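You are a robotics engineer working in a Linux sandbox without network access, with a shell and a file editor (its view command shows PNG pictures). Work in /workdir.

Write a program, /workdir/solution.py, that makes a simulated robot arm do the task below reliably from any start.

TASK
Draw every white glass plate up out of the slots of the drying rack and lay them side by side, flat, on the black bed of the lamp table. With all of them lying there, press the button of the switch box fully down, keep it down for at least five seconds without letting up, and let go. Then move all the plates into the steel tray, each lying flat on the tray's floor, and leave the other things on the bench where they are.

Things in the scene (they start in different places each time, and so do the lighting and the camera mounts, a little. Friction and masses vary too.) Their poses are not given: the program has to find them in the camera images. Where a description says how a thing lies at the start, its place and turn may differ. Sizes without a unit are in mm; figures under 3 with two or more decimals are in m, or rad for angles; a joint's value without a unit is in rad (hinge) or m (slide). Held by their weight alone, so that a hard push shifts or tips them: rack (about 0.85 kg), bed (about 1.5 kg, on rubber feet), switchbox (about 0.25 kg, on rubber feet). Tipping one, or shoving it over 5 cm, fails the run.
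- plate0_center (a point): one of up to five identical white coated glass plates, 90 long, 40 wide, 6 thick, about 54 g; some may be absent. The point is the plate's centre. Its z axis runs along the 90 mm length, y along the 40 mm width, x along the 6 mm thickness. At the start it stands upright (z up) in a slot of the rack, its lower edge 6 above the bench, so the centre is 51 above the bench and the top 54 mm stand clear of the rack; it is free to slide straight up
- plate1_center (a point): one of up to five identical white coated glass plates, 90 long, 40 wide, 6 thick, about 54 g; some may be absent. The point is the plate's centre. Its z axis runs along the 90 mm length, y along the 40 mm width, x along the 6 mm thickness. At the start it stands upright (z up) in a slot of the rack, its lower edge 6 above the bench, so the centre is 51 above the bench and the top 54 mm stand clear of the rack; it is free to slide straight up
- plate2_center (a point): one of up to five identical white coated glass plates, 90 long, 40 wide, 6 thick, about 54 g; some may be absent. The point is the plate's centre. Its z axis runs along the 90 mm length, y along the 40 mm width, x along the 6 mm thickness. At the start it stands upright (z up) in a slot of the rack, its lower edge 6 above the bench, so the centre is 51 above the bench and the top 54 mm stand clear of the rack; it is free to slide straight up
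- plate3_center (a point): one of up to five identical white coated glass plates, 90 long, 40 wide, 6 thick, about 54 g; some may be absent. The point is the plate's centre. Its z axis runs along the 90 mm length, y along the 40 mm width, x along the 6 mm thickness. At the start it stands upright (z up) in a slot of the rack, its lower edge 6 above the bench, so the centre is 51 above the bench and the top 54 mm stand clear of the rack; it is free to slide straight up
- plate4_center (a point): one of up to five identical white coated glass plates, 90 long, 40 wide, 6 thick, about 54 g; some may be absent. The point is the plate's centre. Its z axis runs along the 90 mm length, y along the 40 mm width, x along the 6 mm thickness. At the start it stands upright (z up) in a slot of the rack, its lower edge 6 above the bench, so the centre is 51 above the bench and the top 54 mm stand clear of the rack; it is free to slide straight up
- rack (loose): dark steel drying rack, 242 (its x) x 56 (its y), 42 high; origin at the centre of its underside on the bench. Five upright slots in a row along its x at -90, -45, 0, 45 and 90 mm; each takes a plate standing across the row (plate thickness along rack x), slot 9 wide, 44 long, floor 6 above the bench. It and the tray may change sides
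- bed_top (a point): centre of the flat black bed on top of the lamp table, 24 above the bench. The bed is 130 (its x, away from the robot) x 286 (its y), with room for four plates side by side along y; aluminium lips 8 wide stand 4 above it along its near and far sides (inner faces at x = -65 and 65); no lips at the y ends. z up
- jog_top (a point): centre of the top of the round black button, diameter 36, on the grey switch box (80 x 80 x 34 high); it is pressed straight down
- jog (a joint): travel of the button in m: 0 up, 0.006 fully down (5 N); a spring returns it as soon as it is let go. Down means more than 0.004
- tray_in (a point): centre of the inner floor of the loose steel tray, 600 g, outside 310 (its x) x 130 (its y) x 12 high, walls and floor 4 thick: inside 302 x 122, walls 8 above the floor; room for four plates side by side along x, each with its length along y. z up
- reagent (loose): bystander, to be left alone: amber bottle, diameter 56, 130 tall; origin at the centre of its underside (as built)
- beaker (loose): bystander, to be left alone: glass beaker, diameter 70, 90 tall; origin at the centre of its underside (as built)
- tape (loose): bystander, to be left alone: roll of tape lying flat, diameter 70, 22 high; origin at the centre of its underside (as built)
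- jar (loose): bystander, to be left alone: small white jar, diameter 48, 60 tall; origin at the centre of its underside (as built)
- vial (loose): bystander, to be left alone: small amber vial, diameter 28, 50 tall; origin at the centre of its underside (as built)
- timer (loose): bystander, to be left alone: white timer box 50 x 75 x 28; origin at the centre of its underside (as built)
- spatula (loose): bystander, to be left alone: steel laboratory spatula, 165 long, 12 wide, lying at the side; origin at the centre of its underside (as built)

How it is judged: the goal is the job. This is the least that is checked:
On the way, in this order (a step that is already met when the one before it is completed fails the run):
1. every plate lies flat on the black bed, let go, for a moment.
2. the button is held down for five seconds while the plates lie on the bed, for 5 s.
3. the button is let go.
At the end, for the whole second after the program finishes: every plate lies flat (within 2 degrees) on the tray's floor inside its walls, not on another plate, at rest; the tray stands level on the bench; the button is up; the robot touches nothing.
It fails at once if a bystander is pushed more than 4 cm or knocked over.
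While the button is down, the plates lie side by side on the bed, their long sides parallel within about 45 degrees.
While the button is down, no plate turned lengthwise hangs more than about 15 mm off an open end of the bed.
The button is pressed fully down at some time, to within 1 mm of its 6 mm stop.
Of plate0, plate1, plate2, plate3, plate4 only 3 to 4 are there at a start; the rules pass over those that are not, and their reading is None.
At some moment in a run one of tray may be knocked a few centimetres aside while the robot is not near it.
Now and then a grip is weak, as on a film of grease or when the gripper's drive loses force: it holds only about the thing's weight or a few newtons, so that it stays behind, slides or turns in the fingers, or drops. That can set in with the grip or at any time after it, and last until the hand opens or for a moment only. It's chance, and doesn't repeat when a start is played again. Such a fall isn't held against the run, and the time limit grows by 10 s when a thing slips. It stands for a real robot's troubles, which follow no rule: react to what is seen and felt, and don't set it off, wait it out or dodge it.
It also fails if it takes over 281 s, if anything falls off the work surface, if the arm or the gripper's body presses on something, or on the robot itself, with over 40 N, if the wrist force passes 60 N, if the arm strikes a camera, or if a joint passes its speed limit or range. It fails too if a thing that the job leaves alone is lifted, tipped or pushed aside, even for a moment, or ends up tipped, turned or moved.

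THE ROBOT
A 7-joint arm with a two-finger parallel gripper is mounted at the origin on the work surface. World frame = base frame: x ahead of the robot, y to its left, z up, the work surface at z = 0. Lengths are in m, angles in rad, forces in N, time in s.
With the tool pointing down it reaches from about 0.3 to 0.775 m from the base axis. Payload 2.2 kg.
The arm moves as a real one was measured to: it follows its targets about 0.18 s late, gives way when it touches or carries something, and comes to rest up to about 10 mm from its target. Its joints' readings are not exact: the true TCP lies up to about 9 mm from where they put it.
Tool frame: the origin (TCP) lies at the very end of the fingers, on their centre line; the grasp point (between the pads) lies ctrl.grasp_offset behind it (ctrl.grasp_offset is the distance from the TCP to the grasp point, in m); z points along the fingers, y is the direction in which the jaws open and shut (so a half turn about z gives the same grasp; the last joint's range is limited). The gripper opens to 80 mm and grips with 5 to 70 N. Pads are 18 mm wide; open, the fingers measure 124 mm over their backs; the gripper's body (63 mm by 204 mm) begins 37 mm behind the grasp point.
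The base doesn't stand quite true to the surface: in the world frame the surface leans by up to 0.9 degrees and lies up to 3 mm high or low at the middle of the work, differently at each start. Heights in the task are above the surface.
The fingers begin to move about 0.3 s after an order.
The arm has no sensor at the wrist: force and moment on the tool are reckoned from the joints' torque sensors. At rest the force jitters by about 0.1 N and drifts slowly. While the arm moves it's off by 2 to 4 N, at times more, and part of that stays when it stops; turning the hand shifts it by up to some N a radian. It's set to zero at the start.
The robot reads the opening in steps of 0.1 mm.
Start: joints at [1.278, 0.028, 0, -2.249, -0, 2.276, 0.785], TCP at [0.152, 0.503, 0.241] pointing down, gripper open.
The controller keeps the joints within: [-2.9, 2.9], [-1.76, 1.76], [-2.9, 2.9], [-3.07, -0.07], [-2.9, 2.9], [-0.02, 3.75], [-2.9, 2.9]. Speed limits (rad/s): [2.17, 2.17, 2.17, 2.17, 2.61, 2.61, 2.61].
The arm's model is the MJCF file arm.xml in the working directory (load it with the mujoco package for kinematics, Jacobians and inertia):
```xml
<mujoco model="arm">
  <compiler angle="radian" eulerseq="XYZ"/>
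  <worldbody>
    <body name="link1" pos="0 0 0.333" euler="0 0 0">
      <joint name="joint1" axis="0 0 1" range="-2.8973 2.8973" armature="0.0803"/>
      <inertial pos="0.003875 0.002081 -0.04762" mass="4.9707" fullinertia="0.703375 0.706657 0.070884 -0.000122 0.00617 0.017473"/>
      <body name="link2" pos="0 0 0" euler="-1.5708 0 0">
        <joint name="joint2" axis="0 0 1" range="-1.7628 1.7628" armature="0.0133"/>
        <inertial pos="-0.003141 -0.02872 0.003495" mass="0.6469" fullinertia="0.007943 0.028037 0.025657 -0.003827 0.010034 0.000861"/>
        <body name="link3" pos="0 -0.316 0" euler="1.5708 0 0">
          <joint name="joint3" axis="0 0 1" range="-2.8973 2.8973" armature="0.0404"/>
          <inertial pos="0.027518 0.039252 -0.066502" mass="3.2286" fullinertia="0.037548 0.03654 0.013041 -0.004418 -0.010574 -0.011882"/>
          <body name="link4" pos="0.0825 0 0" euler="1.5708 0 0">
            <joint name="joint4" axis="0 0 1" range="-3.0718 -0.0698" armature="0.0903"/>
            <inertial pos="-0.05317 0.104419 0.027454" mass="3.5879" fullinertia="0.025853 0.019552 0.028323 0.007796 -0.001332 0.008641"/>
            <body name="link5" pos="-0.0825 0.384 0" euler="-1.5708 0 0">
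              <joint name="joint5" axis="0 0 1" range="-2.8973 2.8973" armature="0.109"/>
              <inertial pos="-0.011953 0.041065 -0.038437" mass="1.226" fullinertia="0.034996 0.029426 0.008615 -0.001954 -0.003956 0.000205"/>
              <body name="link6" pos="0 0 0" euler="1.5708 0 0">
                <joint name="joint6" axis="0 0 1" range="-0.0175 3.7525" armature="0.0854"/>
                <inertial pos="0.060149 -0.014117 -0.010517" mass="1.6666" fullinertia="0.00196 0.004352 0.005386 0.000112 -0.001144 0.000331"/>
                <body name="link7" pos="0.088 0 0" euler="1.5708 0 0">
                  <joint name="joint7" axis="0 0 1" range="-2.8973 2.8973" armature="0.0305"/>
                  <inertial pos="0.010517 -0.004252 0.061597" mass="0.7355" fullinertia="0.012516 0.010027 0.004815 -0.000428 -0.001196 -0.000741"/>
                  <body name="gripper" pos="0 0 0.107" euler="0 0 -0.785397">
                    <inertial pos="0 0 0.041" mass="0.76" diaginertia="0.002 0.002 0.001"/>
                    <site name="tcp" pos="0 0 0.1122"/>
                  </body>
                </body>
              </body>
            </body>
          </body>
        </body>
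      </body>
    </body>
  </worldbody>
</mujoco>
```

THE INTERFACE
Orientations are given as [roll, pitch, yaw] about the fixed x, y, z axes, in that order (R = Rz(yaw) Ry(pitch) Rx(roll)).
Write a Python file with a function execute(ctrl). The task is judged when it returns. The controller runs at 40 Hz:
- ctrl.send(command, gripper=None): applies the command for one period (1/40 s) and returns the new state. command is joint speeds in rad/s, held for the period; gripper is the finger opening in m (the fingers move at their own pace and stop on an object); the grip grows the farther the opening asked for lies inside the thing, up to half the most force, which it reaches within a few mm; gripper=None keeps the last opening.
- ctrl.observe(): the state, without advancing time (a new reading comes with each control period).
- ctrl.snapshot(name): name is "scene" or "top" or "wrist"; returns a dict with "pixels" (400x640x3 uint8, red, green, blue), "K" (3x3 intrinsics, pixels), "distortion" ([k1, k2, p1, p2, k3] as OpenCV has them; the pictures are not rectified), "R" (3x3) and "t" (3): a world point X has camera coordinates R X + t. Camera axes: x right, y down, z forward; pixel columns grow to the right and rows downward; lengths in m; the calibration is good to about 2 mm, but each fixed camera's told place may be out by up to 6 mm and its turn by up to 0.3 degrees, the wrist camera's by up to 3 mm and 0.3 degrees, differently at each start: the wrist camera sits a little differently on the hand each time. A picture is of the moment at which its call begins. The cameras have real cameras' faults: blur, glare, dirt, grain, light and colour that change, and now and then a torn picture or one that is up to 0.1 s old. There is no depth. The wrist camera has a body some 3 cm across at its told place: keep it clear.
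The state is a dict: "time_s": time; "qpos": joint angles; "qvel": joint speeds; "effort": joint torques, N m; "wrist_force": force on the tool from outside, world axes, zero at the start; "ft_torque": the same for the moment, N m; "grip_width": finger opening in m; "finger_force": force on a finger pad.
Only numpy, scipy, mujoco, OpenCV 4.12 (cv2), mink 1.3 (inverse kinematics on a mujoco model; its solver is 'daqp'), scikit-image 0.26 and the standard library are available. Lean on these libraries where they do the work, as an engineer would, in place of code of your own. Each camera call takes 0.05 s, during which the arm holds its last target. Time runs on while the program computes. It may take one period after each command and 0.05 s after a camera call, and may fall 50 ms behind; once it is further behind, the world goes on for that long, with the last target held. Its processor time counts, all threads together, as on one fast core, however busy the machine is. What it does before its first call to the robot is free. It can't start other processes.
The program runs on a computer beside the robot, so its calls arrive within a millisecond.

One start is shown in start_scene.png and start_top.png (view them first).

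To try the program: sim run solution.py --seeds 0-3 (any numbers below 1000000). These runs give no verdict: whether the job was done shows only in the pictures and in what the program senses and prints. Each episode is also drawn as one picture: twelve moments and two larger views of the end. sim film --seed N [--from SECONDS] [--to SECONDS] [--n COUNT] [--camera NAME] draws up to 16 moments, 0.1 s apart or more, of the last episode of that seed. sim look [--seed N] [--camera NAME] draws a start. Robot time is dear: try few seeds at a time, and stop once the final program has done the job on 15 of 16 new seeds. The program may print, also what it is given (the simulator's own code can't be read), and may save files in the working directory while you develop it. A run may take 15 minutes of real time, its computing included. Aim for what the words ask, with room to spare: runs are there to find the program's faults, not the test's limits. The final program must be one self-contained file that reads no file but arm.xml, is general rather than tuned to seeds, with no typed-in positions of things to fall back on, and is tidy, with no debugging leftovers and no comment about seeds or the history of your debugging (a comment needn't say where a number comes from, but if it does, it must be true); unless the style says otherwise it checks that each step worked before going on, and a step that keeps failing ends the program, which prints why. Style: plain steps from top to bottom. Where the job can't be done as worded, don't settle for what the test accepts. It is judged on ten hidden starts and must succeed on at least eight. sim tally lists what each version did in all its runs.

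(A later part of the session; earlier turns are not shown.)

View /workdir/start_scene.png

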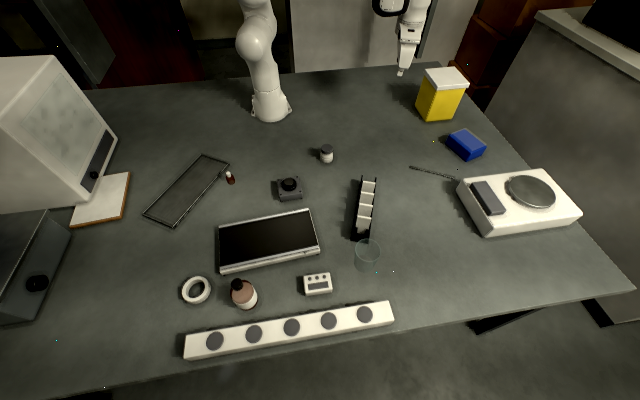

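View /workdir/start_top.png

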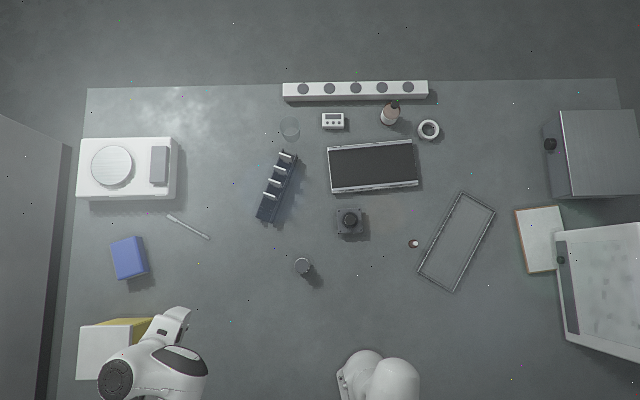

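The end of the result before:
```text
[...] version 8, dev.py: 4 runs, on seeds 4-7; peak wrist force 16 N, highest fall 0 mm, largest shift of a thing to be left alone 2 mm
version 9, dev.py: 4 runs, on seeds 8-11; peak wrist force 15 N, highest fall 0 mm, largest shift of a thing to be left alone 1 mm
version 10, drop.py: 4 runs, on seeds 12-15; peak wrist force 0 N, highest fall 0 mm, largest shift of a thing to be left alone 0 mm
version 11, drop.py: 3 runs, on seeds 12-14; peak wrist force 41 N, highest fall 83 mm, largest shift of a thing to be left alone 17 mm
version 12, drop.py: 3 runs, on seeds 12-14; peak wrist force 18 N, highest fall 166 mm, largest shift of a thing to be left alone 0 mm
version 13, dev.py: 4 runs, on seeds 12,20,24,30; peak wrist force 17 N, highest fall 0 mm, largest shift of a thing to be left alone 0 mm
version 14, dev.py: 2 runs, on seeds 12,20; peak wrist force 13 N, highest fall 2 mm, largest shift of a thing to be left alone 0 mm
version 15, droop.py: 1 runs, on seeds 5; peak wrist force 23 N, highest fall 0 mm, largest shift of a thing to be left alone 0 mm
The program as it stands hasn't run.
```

```bash
cd /workdir && sed -n 305,352p src/task.py; cat src/vis.py src/match.py
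```

```bash
cd /workdir && cat src/coarse.py; cat drooptail.py devtail.py; cat ed.py; cat stats.py
```

```text


def review_bed(arm, bench):
    """See that all plates lie on the bed, and put right any that a falling one has struck."""
    for _ in range(TRIES):
        travel(arm, bench, arm.camera_over(bench.bed, 0.04, 0.15))
        view, laid, bench.on_bed = arm.look(), bench.on_bed, []
        moved = [plate for plate in laid if not check_on_bed(bench, view, plate)]
        if not moved:
            return
        for plate in moved:
            stray_to_bed(arm, bench, plate.p)
    raise Failure("the plates do not all lie flat on the bed")


# ---------------------------------------------------------------- plates that lie flat

def in_tray(bench, point):
    return np.all(np.abs(bench.tray.local(point)[:2]) < np.array(TRAY_SIZE[:2]) / 2)


def choose_grasp(plate, obstacles):
    """How to grip a lying plate: the TCP's stance, the opening, and the least room to spare."""
    flat = level(*plate.p, plate.yaw)
    beside = flat.local(obstacles[obstacles[:, 2] > plate.p[2] + 0.003])
    options = []
    for along in (0.0, -0.012, 0.012, -0.024, 0.024, -0.034, 0.034):
        ys = beside[np.abs(beside[:, 0] - along) < PAD_HALF + 0.003, 1]
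        # Each finger goes down in the middle of the gap on its side.
        gaps = np.array([np.min(s * ys[s * ys > 0], initial=1) - PLATE_WIDTH / 2 - FINGER_THICK for s in (1, -1)]) / 2
        left, right = np.clip(gaps, 0.001, 0.007)
        at = stance(plate.at(along, (left - right) / 2, 0), plate.yaw)
        room = min(*gaps, clearance(at, obstacles))
        options.append((min(room, 0.0025) - 0.02 * abs(along), at, PLATE_WIDTH + left + right, room))
    return max(options, key=lambda option: option[0])[1:]


def pick_up(arm, bench, plate, caution=0.012):
    """Grip a lying plate across its width and lift it; False if it did not come firmly.

    The fingers feel their way down from the height given as caution."""
    obstacles = bench.obstacles()
    at, arm.opening, room = choose_grasp(plate, obstacles)
    if room < 0:
        return False
    travel(arm, bench, at + [0, 0, 0.045, 0, 0])
    model = ON_STEEL_EDGES if in_tray(bench, plate.p) else LYING_EDGES
    plate, quality = match(arm.look(), model, plate, [0.01, 0.01, 0.004, 0, 0, 0.12])
# ---------------------------------------------------------------- pictures

CELL = 0.003                                       # the bench map: rows run along x, columns along y
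MAP_X, MAP_Y = np.arange(0.15, 0.93, CELL), np.arange(-0.69, 0.69, CELL)
MAP = np.stack([*np.meshgrid(MAP_X, MAP_Y, indexing="ij"), np.zeros((len(MAP_X), len(MAP_Y)))], -1)


class View:
    """Three frames from a camera at rest, merged, with their calibration."""

    def __init__(self, shots):
        a, b, c = [shot["pixels"] for shot in shots]
        self.rgb = np.maximum(np.minimum(a, b), np.minimum(np.maximum(a, b), c))   # the median drops a torn frame
        self.grey = cv2.cvtColor(self.rgb, cv2.COLOR_RGB2GRAY).astype(np.float32)
        last = shots[-1]
        self.K, self.dist = np.array(last["K"]), np.array(last["distortion"])
        self.R, self.t = np.array(last["R"]), np.array(last["t"])
        self.clear = np.pad(np.ones(np.subtract(self.grey.shape, 6), np.float32), 3)   # 1 where the view is free

    @property
    def eye(self):
        return -self.R.T @ self.t

    def project(self, points):
        """World points (..., 3) to pixels (..., 2); cv2.projectPoints is too slow for whole maps."""
        c = points @ self.R.T + self.t
        depth = np.maximum(c[..., 2], 1e-3)
        x, y = np.clip(c[..., 0] / depth, -1.4, 1.4), np.clip(c[..., 1] / depth, -1.4, 1.4)
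        k1, k2, p1, p2, k3 = self.dist
        r2 = x * x + y * y
        f = 1 + r2 * (k1 + r2 * (k2 + r2 * k3))
        u = x * f + 2 * p1 * x * y + p2 * (r2 + 2 * x * x)
        v = y * f + 2 * p2 * x * y + p1 * (r2 + 2 * y * y)
        return np.stack([self.K[0, 0] * u + self.K[0, 2], self.K[1, 1] * v + self.K[1, 2]], -1)

    def sample(self, pixels, image=None):
        return cv2.remap(self.grey if image is None else image, pixels.astype(np.float32), None,
                         cv2.INTER_LINEAR, borderMode=cv2.BORDER_REPLICATE)

    def plan(self, z, image=None):
        """The picture laid on the bench map at height z."""
        image = self.grey if image is None else image
        pixels_per_cell = CELL * self.K[0, 0] / (self.eye[2] - z)
        if pixels_per_cell > 2:
            image = cv2.GaussianBlur(image, (0, 0), 0.4 * pixels_per_cell)
        return self.sample(self.project(MAP + z * UP), image)

    def blank(self, points, margin=3):
        """Mark the part of the picture that a body with these corner points covers as not free."""
        hull = cv2.convexHull(self.project(points).round().astype(np.int32))
        cv2.fillConvexPoly(self.clear, hull, 0)
        cv2.polylines(self.clear, [hull], True, 0, 2 * margin + 1)
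# ---------------------------------------------------------------- measuring things with the wrist camera

Edges = namedtuple("Edges", "points outward sign")   # sign: +1 brighter inside, -1 darker inside, 0 either


def edges(*sides, spacing=0.004):
    """Points along level sides, each given as (start, end, outward direction, sign)."""
    parts = []
    for start, end, direction, sign in sides:
        count = max(1, round(np.linalg.norm(np.subtract(end, start)) / spacing))
        parts.append((np.linspace(start, end, 2 * count + 1)[1::2], np.tile(direction, (count, 1)),
                      np.full(count, sign)))
    return Edges(*[np.concatenate(column) for column in zip(*parts)])


def rectangle(length, width, z, sign, x=0.0):
    """The sides at -x, +x, -y and +y of a rectangle centred on (x, 0, z)."""
    a, b = length / 2, width / 2
    return ([((x + s * a, -b, z), (x + s * a, b, z), (s, 0, 0), sign) for s in (-1, 1)]
            + [((x - a, s * b, z), (x + a, s * b, z), (0, s, 0), sign) for s in (-1, 1)])


def circle(radius, z, sign):
    rays = [np.array([np.cos(a), np.sin(a), 0]) for a in np.arange(0, 2 * np.pi, np.pi / 24)]
    return [(radius * ray + z * UP, radius * ray + z * UP, ray, sign) for ray in rays]


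def pad_edges(opening):
    """The outline of the dark finger pads in tool axes."""
    h = opening / 2
    return edges(*[side for s in (-1, 1) for side in (
        ((PAD_HALF, s * (h + 0.002), -0.0003), (PAD_HALF, s * (h + 0.009), -0.0003), (1, 0, 0), -1),
        ((-0.002, s * h, -0.001), (-0.007, s * h, -0.001), (0, -s, 0), -1),
        ((0.007, s * h, -0.001), (0.003, s * h, -0.001), (0, -s, 0), -1))], spacing=0.0007)


BED_EDGES = edges(*rectangle(*BED_SIZE[:2], LIP_HEIGHT, -1)[:2], *rectangle(*BED_SIZE[:2], 0, -1)[2:], spacing=0.006)
RACK_EDGES = edges(*rectangle(*RACK_SIZE[:2], 0.006, -1)[:2], *rectangle(*RACK_SIZE, -1)[2:],
                   *[side for x in RACK_SLOTS for side in rectangle(PLATE_THICK, PLATE_WIDTH, PLATE_TOP, 1, x)])
TRAY_EDGES = edges(*[side for inset in (0, 2 * TRAY_WALL) for side in rectangle(
    TRAY_SIZE[0] - inset, TRAY_SIZE[1] - inset, TRAY_SIZE[2] - TRAY_WALL, 0)], spacing=0.008)
BUTTON_EDGES = edges(*circle(BUTTON_RADIUS, 0, 0), *circle(COLLAR_RADIUS, COLLAR_HEIGHT - BUTTON_HEIGHT, -1))
STANDING_EDGES = edges(*rectangle(PLATE_THICK, PLATE_WIDTH, 0, 1), spacing=0.0015)
LYING_EDGES = edges(*rectangle(PLATE_LENGTH, PLATE_WIDTH, PLATE_THICK, 1), spacing=0.003)
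ON_EDGE_EDGES = edges(*rectangle(PLATE_LENGTH, PLATE_THICK, PLATE_WIDTH, 1), spacing=0.002)
ON_STEEL_EDGES = LYING_EDGES._replace(sign=0 * LYING_EDGES.sign)   # shining steel may outdo a plate
HANGING_EDGES = edges(*rectangle(0.064, PLATE_WIDTH, PLATE_THICK / 2, 1, LEG - 0.032)[1:], spacing=0.003)


def contrast(view, model, origins, axes, gap):
    """Edge contrast at each model point for a batch of poses, and whether the point is in sight."""
    points = model.points @ axes.transpose(0, 2, 1) + origins[:, None]
    pixels = view.project(points)
    tangent, away = [view.project(points[0] + 1e-3 * direction @ axes[0].T) - pixels[0]
                     for direction in (np.cross(model.outward, UP), model.outward)]
    normal = tangent[:, ::-1] * [1, -1] / (np.linalg.norm(tangent, axis=1, keepdims=True) + 1e-9)
    normal *= gap * np.sign(np.sum(normal * away, axis=1, keepdims=True))
    image = cv2.GaussianBlur(view.grey, (0, 0), 0.7 * gap)
    step = view.sample(pixels - normal, image) - view.sample(pixels + normal, image)
    step = np.where(model.sign == 0, np.abs(step), step * model.sign)
    return step / np.sqrt(np.abs(step) + 4), view.sample(pixels, view.clear)


def match(view, model, guess, spans):
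    """The pose near the guess that best lays the model's edges on the picture's, and the contrast
    that three quarters of the edges in sight reach there.

    spans bounds the search: shifts along, then turns about, the guess's own axes."""
    rng = np.random.default_rng(0)
    size = np.abs(model.points).max()
    sway = np.max(np.multiply(spans, [1, 1, 0.4, 0, size / 3, size]))
    sway *= view.K[0, 0] / np.linalg.norm(guess.p - view.eye)
    gap = np.clip(sway / 7, 1.5, 5.0)
    trials = np.r_[np.zeros((1, 6)), rng.uniform(-1, 1, (int(np.clip(60 * sway, 500, 3000)), 6))]
    for stage in range(10):
        moves = trials * spans
        origins = guess.apply(moves[:, :3])
        axes = guess.R @ Rotation.from_rotvec(moves[:, 3:]).as_matrix()
        strength, seen = contrast(view, model, origins, axes, gap)
        order = np.argsort(-np.mean(strength * seen, 1))
        elite = trials[order[:10]]
        scatter = np.maximum(0.2 * 0.66 ** stage, 0.4 * elite.std(0) * (stage > 1))
        trials = np.clip(np.r_[elite, np.repeat(elite, 24, 0) + rng.normal(0, 1, (240, 6)) * scatter], -1, 1)
        gap = max(1.2, 0.75 * gap)
    best = order[0]
    visible = strength[best][seen[best] > 0.5]
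    quality = np.percentile(visible, 25) if len(visible) > len(model.points) / 4 else 0.0
    return Pose(origins[best], axes[best]), quality
```

```text
# ---------------------------------------------------------------- finding things on the bench map

def within(pose, length, width):
    local = np.abs(pose.local(MAP + pose.p[2] * UP))
    return (local[..., 0] < length / 2) & (local[..., 1] < width / 2)


def away_from(things, reach=0.775):
    """Mask of the work area outside the given (pose, length, width) rectangles."""
    x, y = MAP[..., 0], MAP[..., 1]
    free = (x > 0.22) & (np.abs(y) < 0.6) & (np.hypot(x, y) < reach)
    for thing in things:
        free &= ~within(*thing)
    return free


def least(*maps):
    return np.minimum.reduce(maps)


def mean(image, x, y, length, width):
    """For every cell of a map, the mean over a box whose centre lies (x, y) from it."""
    box = cv2.blur(image, (round(width / CELL) | 1, round(length / CELL) | 1))
    return np.roll(box, (-round(x / CELL), -round(y / CELL)), (0, 1))


def peak(score, allowed):
    _, _, _, (col, row) = cv2.minMaxLoc(score.astype(np.float32), allowed.astype(np.uint8))
    return MAP_X[row], MAP_Y[col]


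def scan(plans, degrees, score, allowed):
    """The place and turn (x, y, yaw) where score(*plans turned into the thing's axes) is highest."""
    left, low, cols, rows = cv2.boundingRect(allowed.astype(np.uint8))
    centre, extent = np.array([left + cols / 2, low + rows / 2]), np.array([cols, rows])
    best = (-np.inf, 0, 0, 0)
    for yaw in np.radians(degrees):
        turn = rot("z", -yaw)[:2, :2]
        size = (np.abs(turn) @ extent + 120).astype(int)
        warp = np.c_[turn, centre - turn @ size / 2]
        turned = [cv2.warpAffine(plan, warp, size, flags=cv2.INTER_LINEAR | cv2.WARP_INVERSE_MAP,
                                 borderMode=cv2.BORDER_REPLICATE) for plan in plans]
        mask = cv2.warpAffine(allowed.astype(np.uint8), warp, size, flags=cv2.INTER_NEAREST | cv2.WARP_INVERSE_MAP)
        _, value, _, spot = cv2.minMaxLoc(score(*turned), mask)
        col, row = warp @ [*spot, 1]
        best = max(best, (value, MAP_X[0] + row * CELL, MAP_Y[0] + col * CELL, yaw))
    return best[1:]


def crosswise(image, free):
    """Near +1 on edges that cross the map's x axis, near -1 on those that cross its y axis."""
    dx = np.abs(cv2.blur(cv2.Sobel(image, cv2.CV_32F, 0, 1), (7, 1)))
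    dy = np.abs(cv2.blur(cv2.Sobel(image, cv2.CV_32F, 1, 0), (1, 7)))
    return free * (dx - dy) / (dx + dy + 30)


def spot_bed(top):
    """A dark field between two bright lips."""
    depth, length, height = BED_SIZE

    def score(image):
        inside = np.maximum.reduce([mean(image, 0, y, depth - 0.015, 0.09) for y in (-0.095, 0, 0.095)])
        lips = least(*[mean(image, s * (depth + LIP_WIDTH) / 2, 0, LIP_WIDTH, length) for s in (-1, 1)])
        ends = sum(mean(image, 0, s * (length / 2 + 0.006), depth, 0.009)
                   - mean(image, 0, s * (length / 2 - 0.006), depth, 0.009) for s in (-1, 1))
        return lips - inside + 0.3 * ends

    x, y, yaw = scan([top.plan(height)], np.arange(-40, 41, 2), score, away_from([]))
    return level(x, y, height, yaw)


def spot_rack(top, scene, allowed):
    """A dark bar with lighter bench all round it."""
    length, width, height = RACK_SIZE

    def darkness(image):
        sides = least(*[mean(image, 0, s * (width / 2 + 0.02), length, 0.02) for s in (-1, 1)])
        ends = least(*[mean(image, s * (length / 2 + 0.015), 0, 0.02, width) for s in (-1, 1)])
        return 0.7 * sides + 0.3 * ends - mean(image, 0, 0, length, width)

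    plans = [np.log(cv2.morphologyEx(v.plan(height / 2), cv2.MORPH_OPEN, np.ones((7, 7))) + 20) for v in (top, scene)]
    x, y, yaw = scan(plans, np.arange(-90, 90, 3), lambda a, b: darkness(a) + 0.3 * darkness(b), allowed)
    return level(x, y, 0, yaw)


def spot_tray(view, allowed, degrees, floor=TRAY_WALL):
    """Four straight edges; the steel may look lighter or darker than the bench."""
    length, width, height = TRAY_SIZE

    def score(image, free):
        across = crosswise(image, free)
        sides = [-mean(across, 0, s * (width - TRAY_WALL) / 2, length, 0.009) for s in (-1, 1)]
        ends = [mean(across, s * (length - TRAY_WALL) / 2, 0, 0.009, width) for s in (-1, 1)]
        return sum(sides) + 0.5 * sum(ends) + least(*sides, *ends)

    rim = floor + height - TRAY_WALL
    x, y, yaw = scan([view.plan(rim), view.plan(rim, view.clear)], degrees, score, allowed)
    return level(x, y, floor, yaw)


def spot_plate(plan, free, allowed, z, width):
    """A strip of a plate's length and of that width, brighter than what lies on every side of it."""
    margin = 0.006 if width > 0.02 else 0.015      # the face of a plate on edge shows beside its top

    def score(image, seen):
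        steps = []
        for s in (-1, 1):
            end, side = s * PLATE_LENGTH / 2, s * width / 2
            steps.append(mean(image, end - s * 0.009, 0, 0.006, 0.8 * width)
                         - mean(image, end + s * 0.009, 0, 0.006, 0.8 * width))
            steps.append(mean(image, 0, side - s * min(0.006, width / 2), 0.08, 0.006)
                         - mean(image, 0, side + s * margin, 0.08, 0.006))
        steps = np.tanh(np.array(steps) / 30)
        return (steps.sum(0) + 2 * steps.min(0)) * mean(seen, 0, 0, PLATE_LENGTH, width)

    x, y, yaw = scan([plan, free], np.arange(-90, 90, 5), score, allowed)
    return level(x, y, z, outward((x, y), yaw))


def loosen(score):
    """Allow for the two fixed cameras disagreeing by some millimetres."""
    return cv2.dilate(cv2.GaussianBlur(score, (0, 0), 0.6), np.ones((5, 5)))


def edge_field(view, z):
    """Edge directions on the bench map at height z, as complex numbers of twice the normal's angle."""
    plan = cv2.GaussianBlur(view.plan(z), (0, 0), 0.7)
    slope = cv2.Sobel(plan, cv2.CV_32F, 0, 1) + 1j * cv2.Sobel(plan, cv2.CV_32F, 1, 0)
    return view.plan(z, view.clear) * slope ** 2 / (np.abs(slope) ** 2 + (2 * np.median(np.abs(slope))) ** 2 + 1)


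def ring_map(view, radius, z):
    """How well a level circle at height z is seen, for every place on the bench map."""
    steps = np.arange(-15, 16) * CELL
    offset = steps[:, None] + 1j * steps + 1e-9
    weight = np.exp(-0.5 * ((np.abs(offset) - radius) / 0.002) ** 2)
    kernel = weight / weight.sum() * (offset / np.abs(offset)) ** 2
    field = edge_field(view, z)
    return cv2.filter2D(field.real, -1, kernel.real) + cv2.filter2D(field.imag, -1, kernel.imag)


def flank_map(view, radius, heights):
    """How well both sides of an upright cylinder are seen, for every place on the bench map."""
    row, col = np.indices(MAP.shape[:2])
    ray = (MAP - view.eye) @ [1, 1j, 0]
    across = 1j * ray / np.abs(ray)
    seen = np.mean([(edge_field(view, z) * across.conj() ** 2).real for z in heights], 0)
    shift = across * radius / CELL
    return least(*[view.sample(np.stack([col + s * shift.imag, row + s * shift.real], -1), seen) for s in (-1, 1)])


def spot_tape(top, scene, allowed):
    """A white ring, which would otherwise pass for the other round things."""
    steps = np.arange(-16, 17) * CELL
    ring = (np.abs(np.hypot(steps[:, None], steps) - 0.030) < 0.005).astype(np.float32)
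    fits = [np.pad(cv2.matchTemplate(v.plan(0.022), ring, cv2.TM_CCOEFF_NORMED), 16) for v in (top, scene)]
    return level(*peak(fits[0] + loosen(fits[1]), allowed), 0, 0)


def spot_button(top, scene, allowed):
    """A round thing that is darker than the bench all round it."""
    def score(view):
        plan = np.log(view.plan(BUTTON_HEIGHT) + 20)
        around = [mean(plan, 0.066 * np.cos(a), 0.066 * np.sin(a), 0.02, 0.02)
                  for a in np.arange(0, 2 * np.pi, np.pi / 6)]
        darkness = np.clip(np.sort(around, 0)[3] - mean(plan, 0, 0, 0.039, 0.039), 0, 0.4)
        return darkness + ring_map(view, COLLAR_RADIUS, COLLAR_HEIGHT)

    return level(*peak(score(top) + 0.5 * loosen(score(scene)), allowed), BUTTON_HEIGHT, 0)


def spot_bystanders(top, scene, taken):
    """The bystanders tall enough to meet the hand, as (pose, radius, height)."""
    def amber(radius, height):
        score = loosen(flank_map(scene, radius, np.linspace(0.15, 0.6, 3) * height))
        for view in (top, scene):
            red, green, _ = view.plan(0.6 * height, view.rgb).astype(np.float32).transpose(2, 0, 1) + 20
            tint = np.log(red / green)
            tint = mean(tint, 0, 0, 1.4 * radius, 1.4 * radius) - mean(tint, 0, 0, 0.12, 0.12)
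            score += 4 * loosen(np.clip(tint, 0, 0.2))
        return score + ring_map(top, radius, 0.6 * height)

    def opaque(radius, height):
        return (ring_map(top, radius, height) + loosen(ring_map(scene, radius, height))
                + loosen(flank_map(scene, radius, np.linspace(0.2, 0.8, 3) * height)))

    def glass(radius, height):
        plan = np.log(top.plan(height / 2) + 20)
        spread = np.sqrt(np.abs(mean(plan ** 2, 0, 0, 0.05, 0.05) - mean(plan, 0, 0, 0.05, 0.05) ** 2))
        return (loosen(ring_map(top, radius, height)) + loosen(ring_map(scene, radius, height))
                + 0.5 * loosen(ring_map(top, radius, 0.003)) - 2 * spread)

    # Bottle, vial, jar, beaker. The last two are faint, so the runner-up is avoided as well.
    kinds = ((amber, 0.028, 0.130, 1), (amber, 0.014, 0.050, 1), (opaque, 0.024, 0.060, 2), (glass, 0.035, 0.090, 2))
    found, taken = [], list(taken)
    for looks, radius, height, guesses in kinds:
        score = looks(radius, height)
        for _ in range(guesses):
            pose = level(*peak(score, away_from(taken, reach=0.88)), 0, 0)
            found.append((pose, radius, height))
            score[within(pose, 4 * radius, 4 * radius)] = -1
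        for view in (top, scene):
            view.blank(found[-guesses][0].apply(drum(radius, 0, height)), 2)
    return found

_K=[0]
def draw_plate(arm, top):
    tilt,depth=[(-.47,.014),(-.25,.014),(0,.006),(-.47,.008)][_K[0]%4]; _K[0]+=1; print('tilt',tilt,'depth',depth)
    g=stance(top.p,top.yaw,tilt); g[:3]=top.at(0,0,-depth/2)-tool_pose(g).R@np.array([-GRIP_OFFSET,0,-depth/2])
    arm.move(g+[0,0,.03,0,0]); arm.move(g,.05); arm.settle(); arm.last_held=top.p; arm.grip(SQUEEZE); arm.rise(g[2]+.05,.04)
    return arm.holding
def press_button(arm,bench): raise Failure('end of rehearsal')


# ---- development logging
import pickle as _pk, time as _t, inspect as _in
_exec,_match,_send,_print=execute,match,Arm.send,print
_L=dict(log=[],m=[],seed=None); _A=[None]
def _name(model):
    return next((k for k,v in globals().items() if v is model),'PADS').replace('_EDGES','')
def match(view,model,guess,spans):
    P,q=_match(view,model,guess,spans)
    _L['m'].append((_A[0].state['time_s'],_name(model),_in.currentframe().f_back.f_code.co_name,view.__dict__,tuple(model),tuple(guess),tuple(P),q,spans,tuple(_A[0].pose)))
    return P,q
def _s(self,t):
    _A[0]=self; _send(self,t); _L['log'].append((self.at.copy(),self.pose.p,self.state,self.opening))
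    if _HOOK: _HOOK(self)
Arm.send=_s
_HOOK=None
def print(*a): _print(f"[{_A[0].state['time_s']:.1f}]",*a)
_pic=Arm.picture
def _p(self,c):
    v=_pic(self,c)
    if c!='wrist': _L.setdefault('fixed',[]).append((c,v.__dict__))
    return v
Arm.picture=_p
def _trace(n):
    f=globals()[n]
    def g(*a,**k):
        r=f(*a,**k); print('   ',n,'->',r if isinstance(r,(bool,np.bool_,type(None))) else np.round(r,3) if isinstance(r,np.ndarray) else (r[0].p.round(3),r[1])); return r
    globals()[n]=g
for _n in ('see_stray_plate','topple','slide_clear'): _trace(_n)
def execute(ctrl):
    try: _exec(ctrl)
    finally:
        for d in [m[3] for m in _L['m']]+[v for _,v in _L.get('fixed',[])]:
            if d.pop('grey',None) is not None: d['clear']=cv2.imencode('.png',d['clear'].astype(np.uint8))[1]; d['rgb']=cv2.imencode('.jpg',d['rgb'],[cv2.IMWRITE_JPEG_QUALITY,97])[1]
        f=f'/workdir/data/g{_t.time_ns()}.pkl'; _pk.dump(_L,open(f,'wb')); _print(f)
class F:
    def __init__(s,n): s.f=f'/workdir/src/{n}.py'; s.s=open(s.f).read()
    def sub(s,a,b):
        assert a in s.s,a
        s.s=s.s.replace(a,b); s.w()
    def span(s,a,b,new):
        i=s.s.index(a); j=s.s.index(b,i) if b else len(s.s); s.s=s.s[:i]+new+s.s[j:]; s.w()
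    def w(s): open(s.f,'w').write(s.s)
from show import *
from collections import defaultdict
S=defaultdict(list); ims=[]
for seed in sys.argv[1:]:
    L=load(seed)
    for m in L['m']:
        t,n,fn,d,M,G,P,q,sp,T=m; G,P=Pose(*G),Pose(*P)
        if n=='STANDING' and q<3.5: S[(n,'empty')].append([q,0,0,0,0]); continue
        S[(n,fn)].append([q,*G.local(P.p)*1e3,np.degrees(np.linalg.norm(Rotation.from_matrix(G.R.T@P.R).as_rotvec()))])
    def last(n,fn=None):
        c=[m for m in L['m'] if m[1]==n and (fn is None or m[2]==fn)]
        return tile(c[-1],f's{seed} ') if c else np.zeros((240,384,3),np.uint8)
    ims+=[last('RACK'),last('LYING','check_on_bed'),last('BUTTON'),last('TRAY'),last('ON_STEEL')]
for k,v in S.items():
    v=np.array(v); print(f'{k[0]:9s}{k[1]:23s}n={len(v):3d} q {v[:,0].min():4.1f}..{v[:,0].max():4.1f} mean',v[:,1:].mean(0),'min',v[:,1:4].min(0),'max',v[:,1:].max(0))
sheet(ims,5)
```

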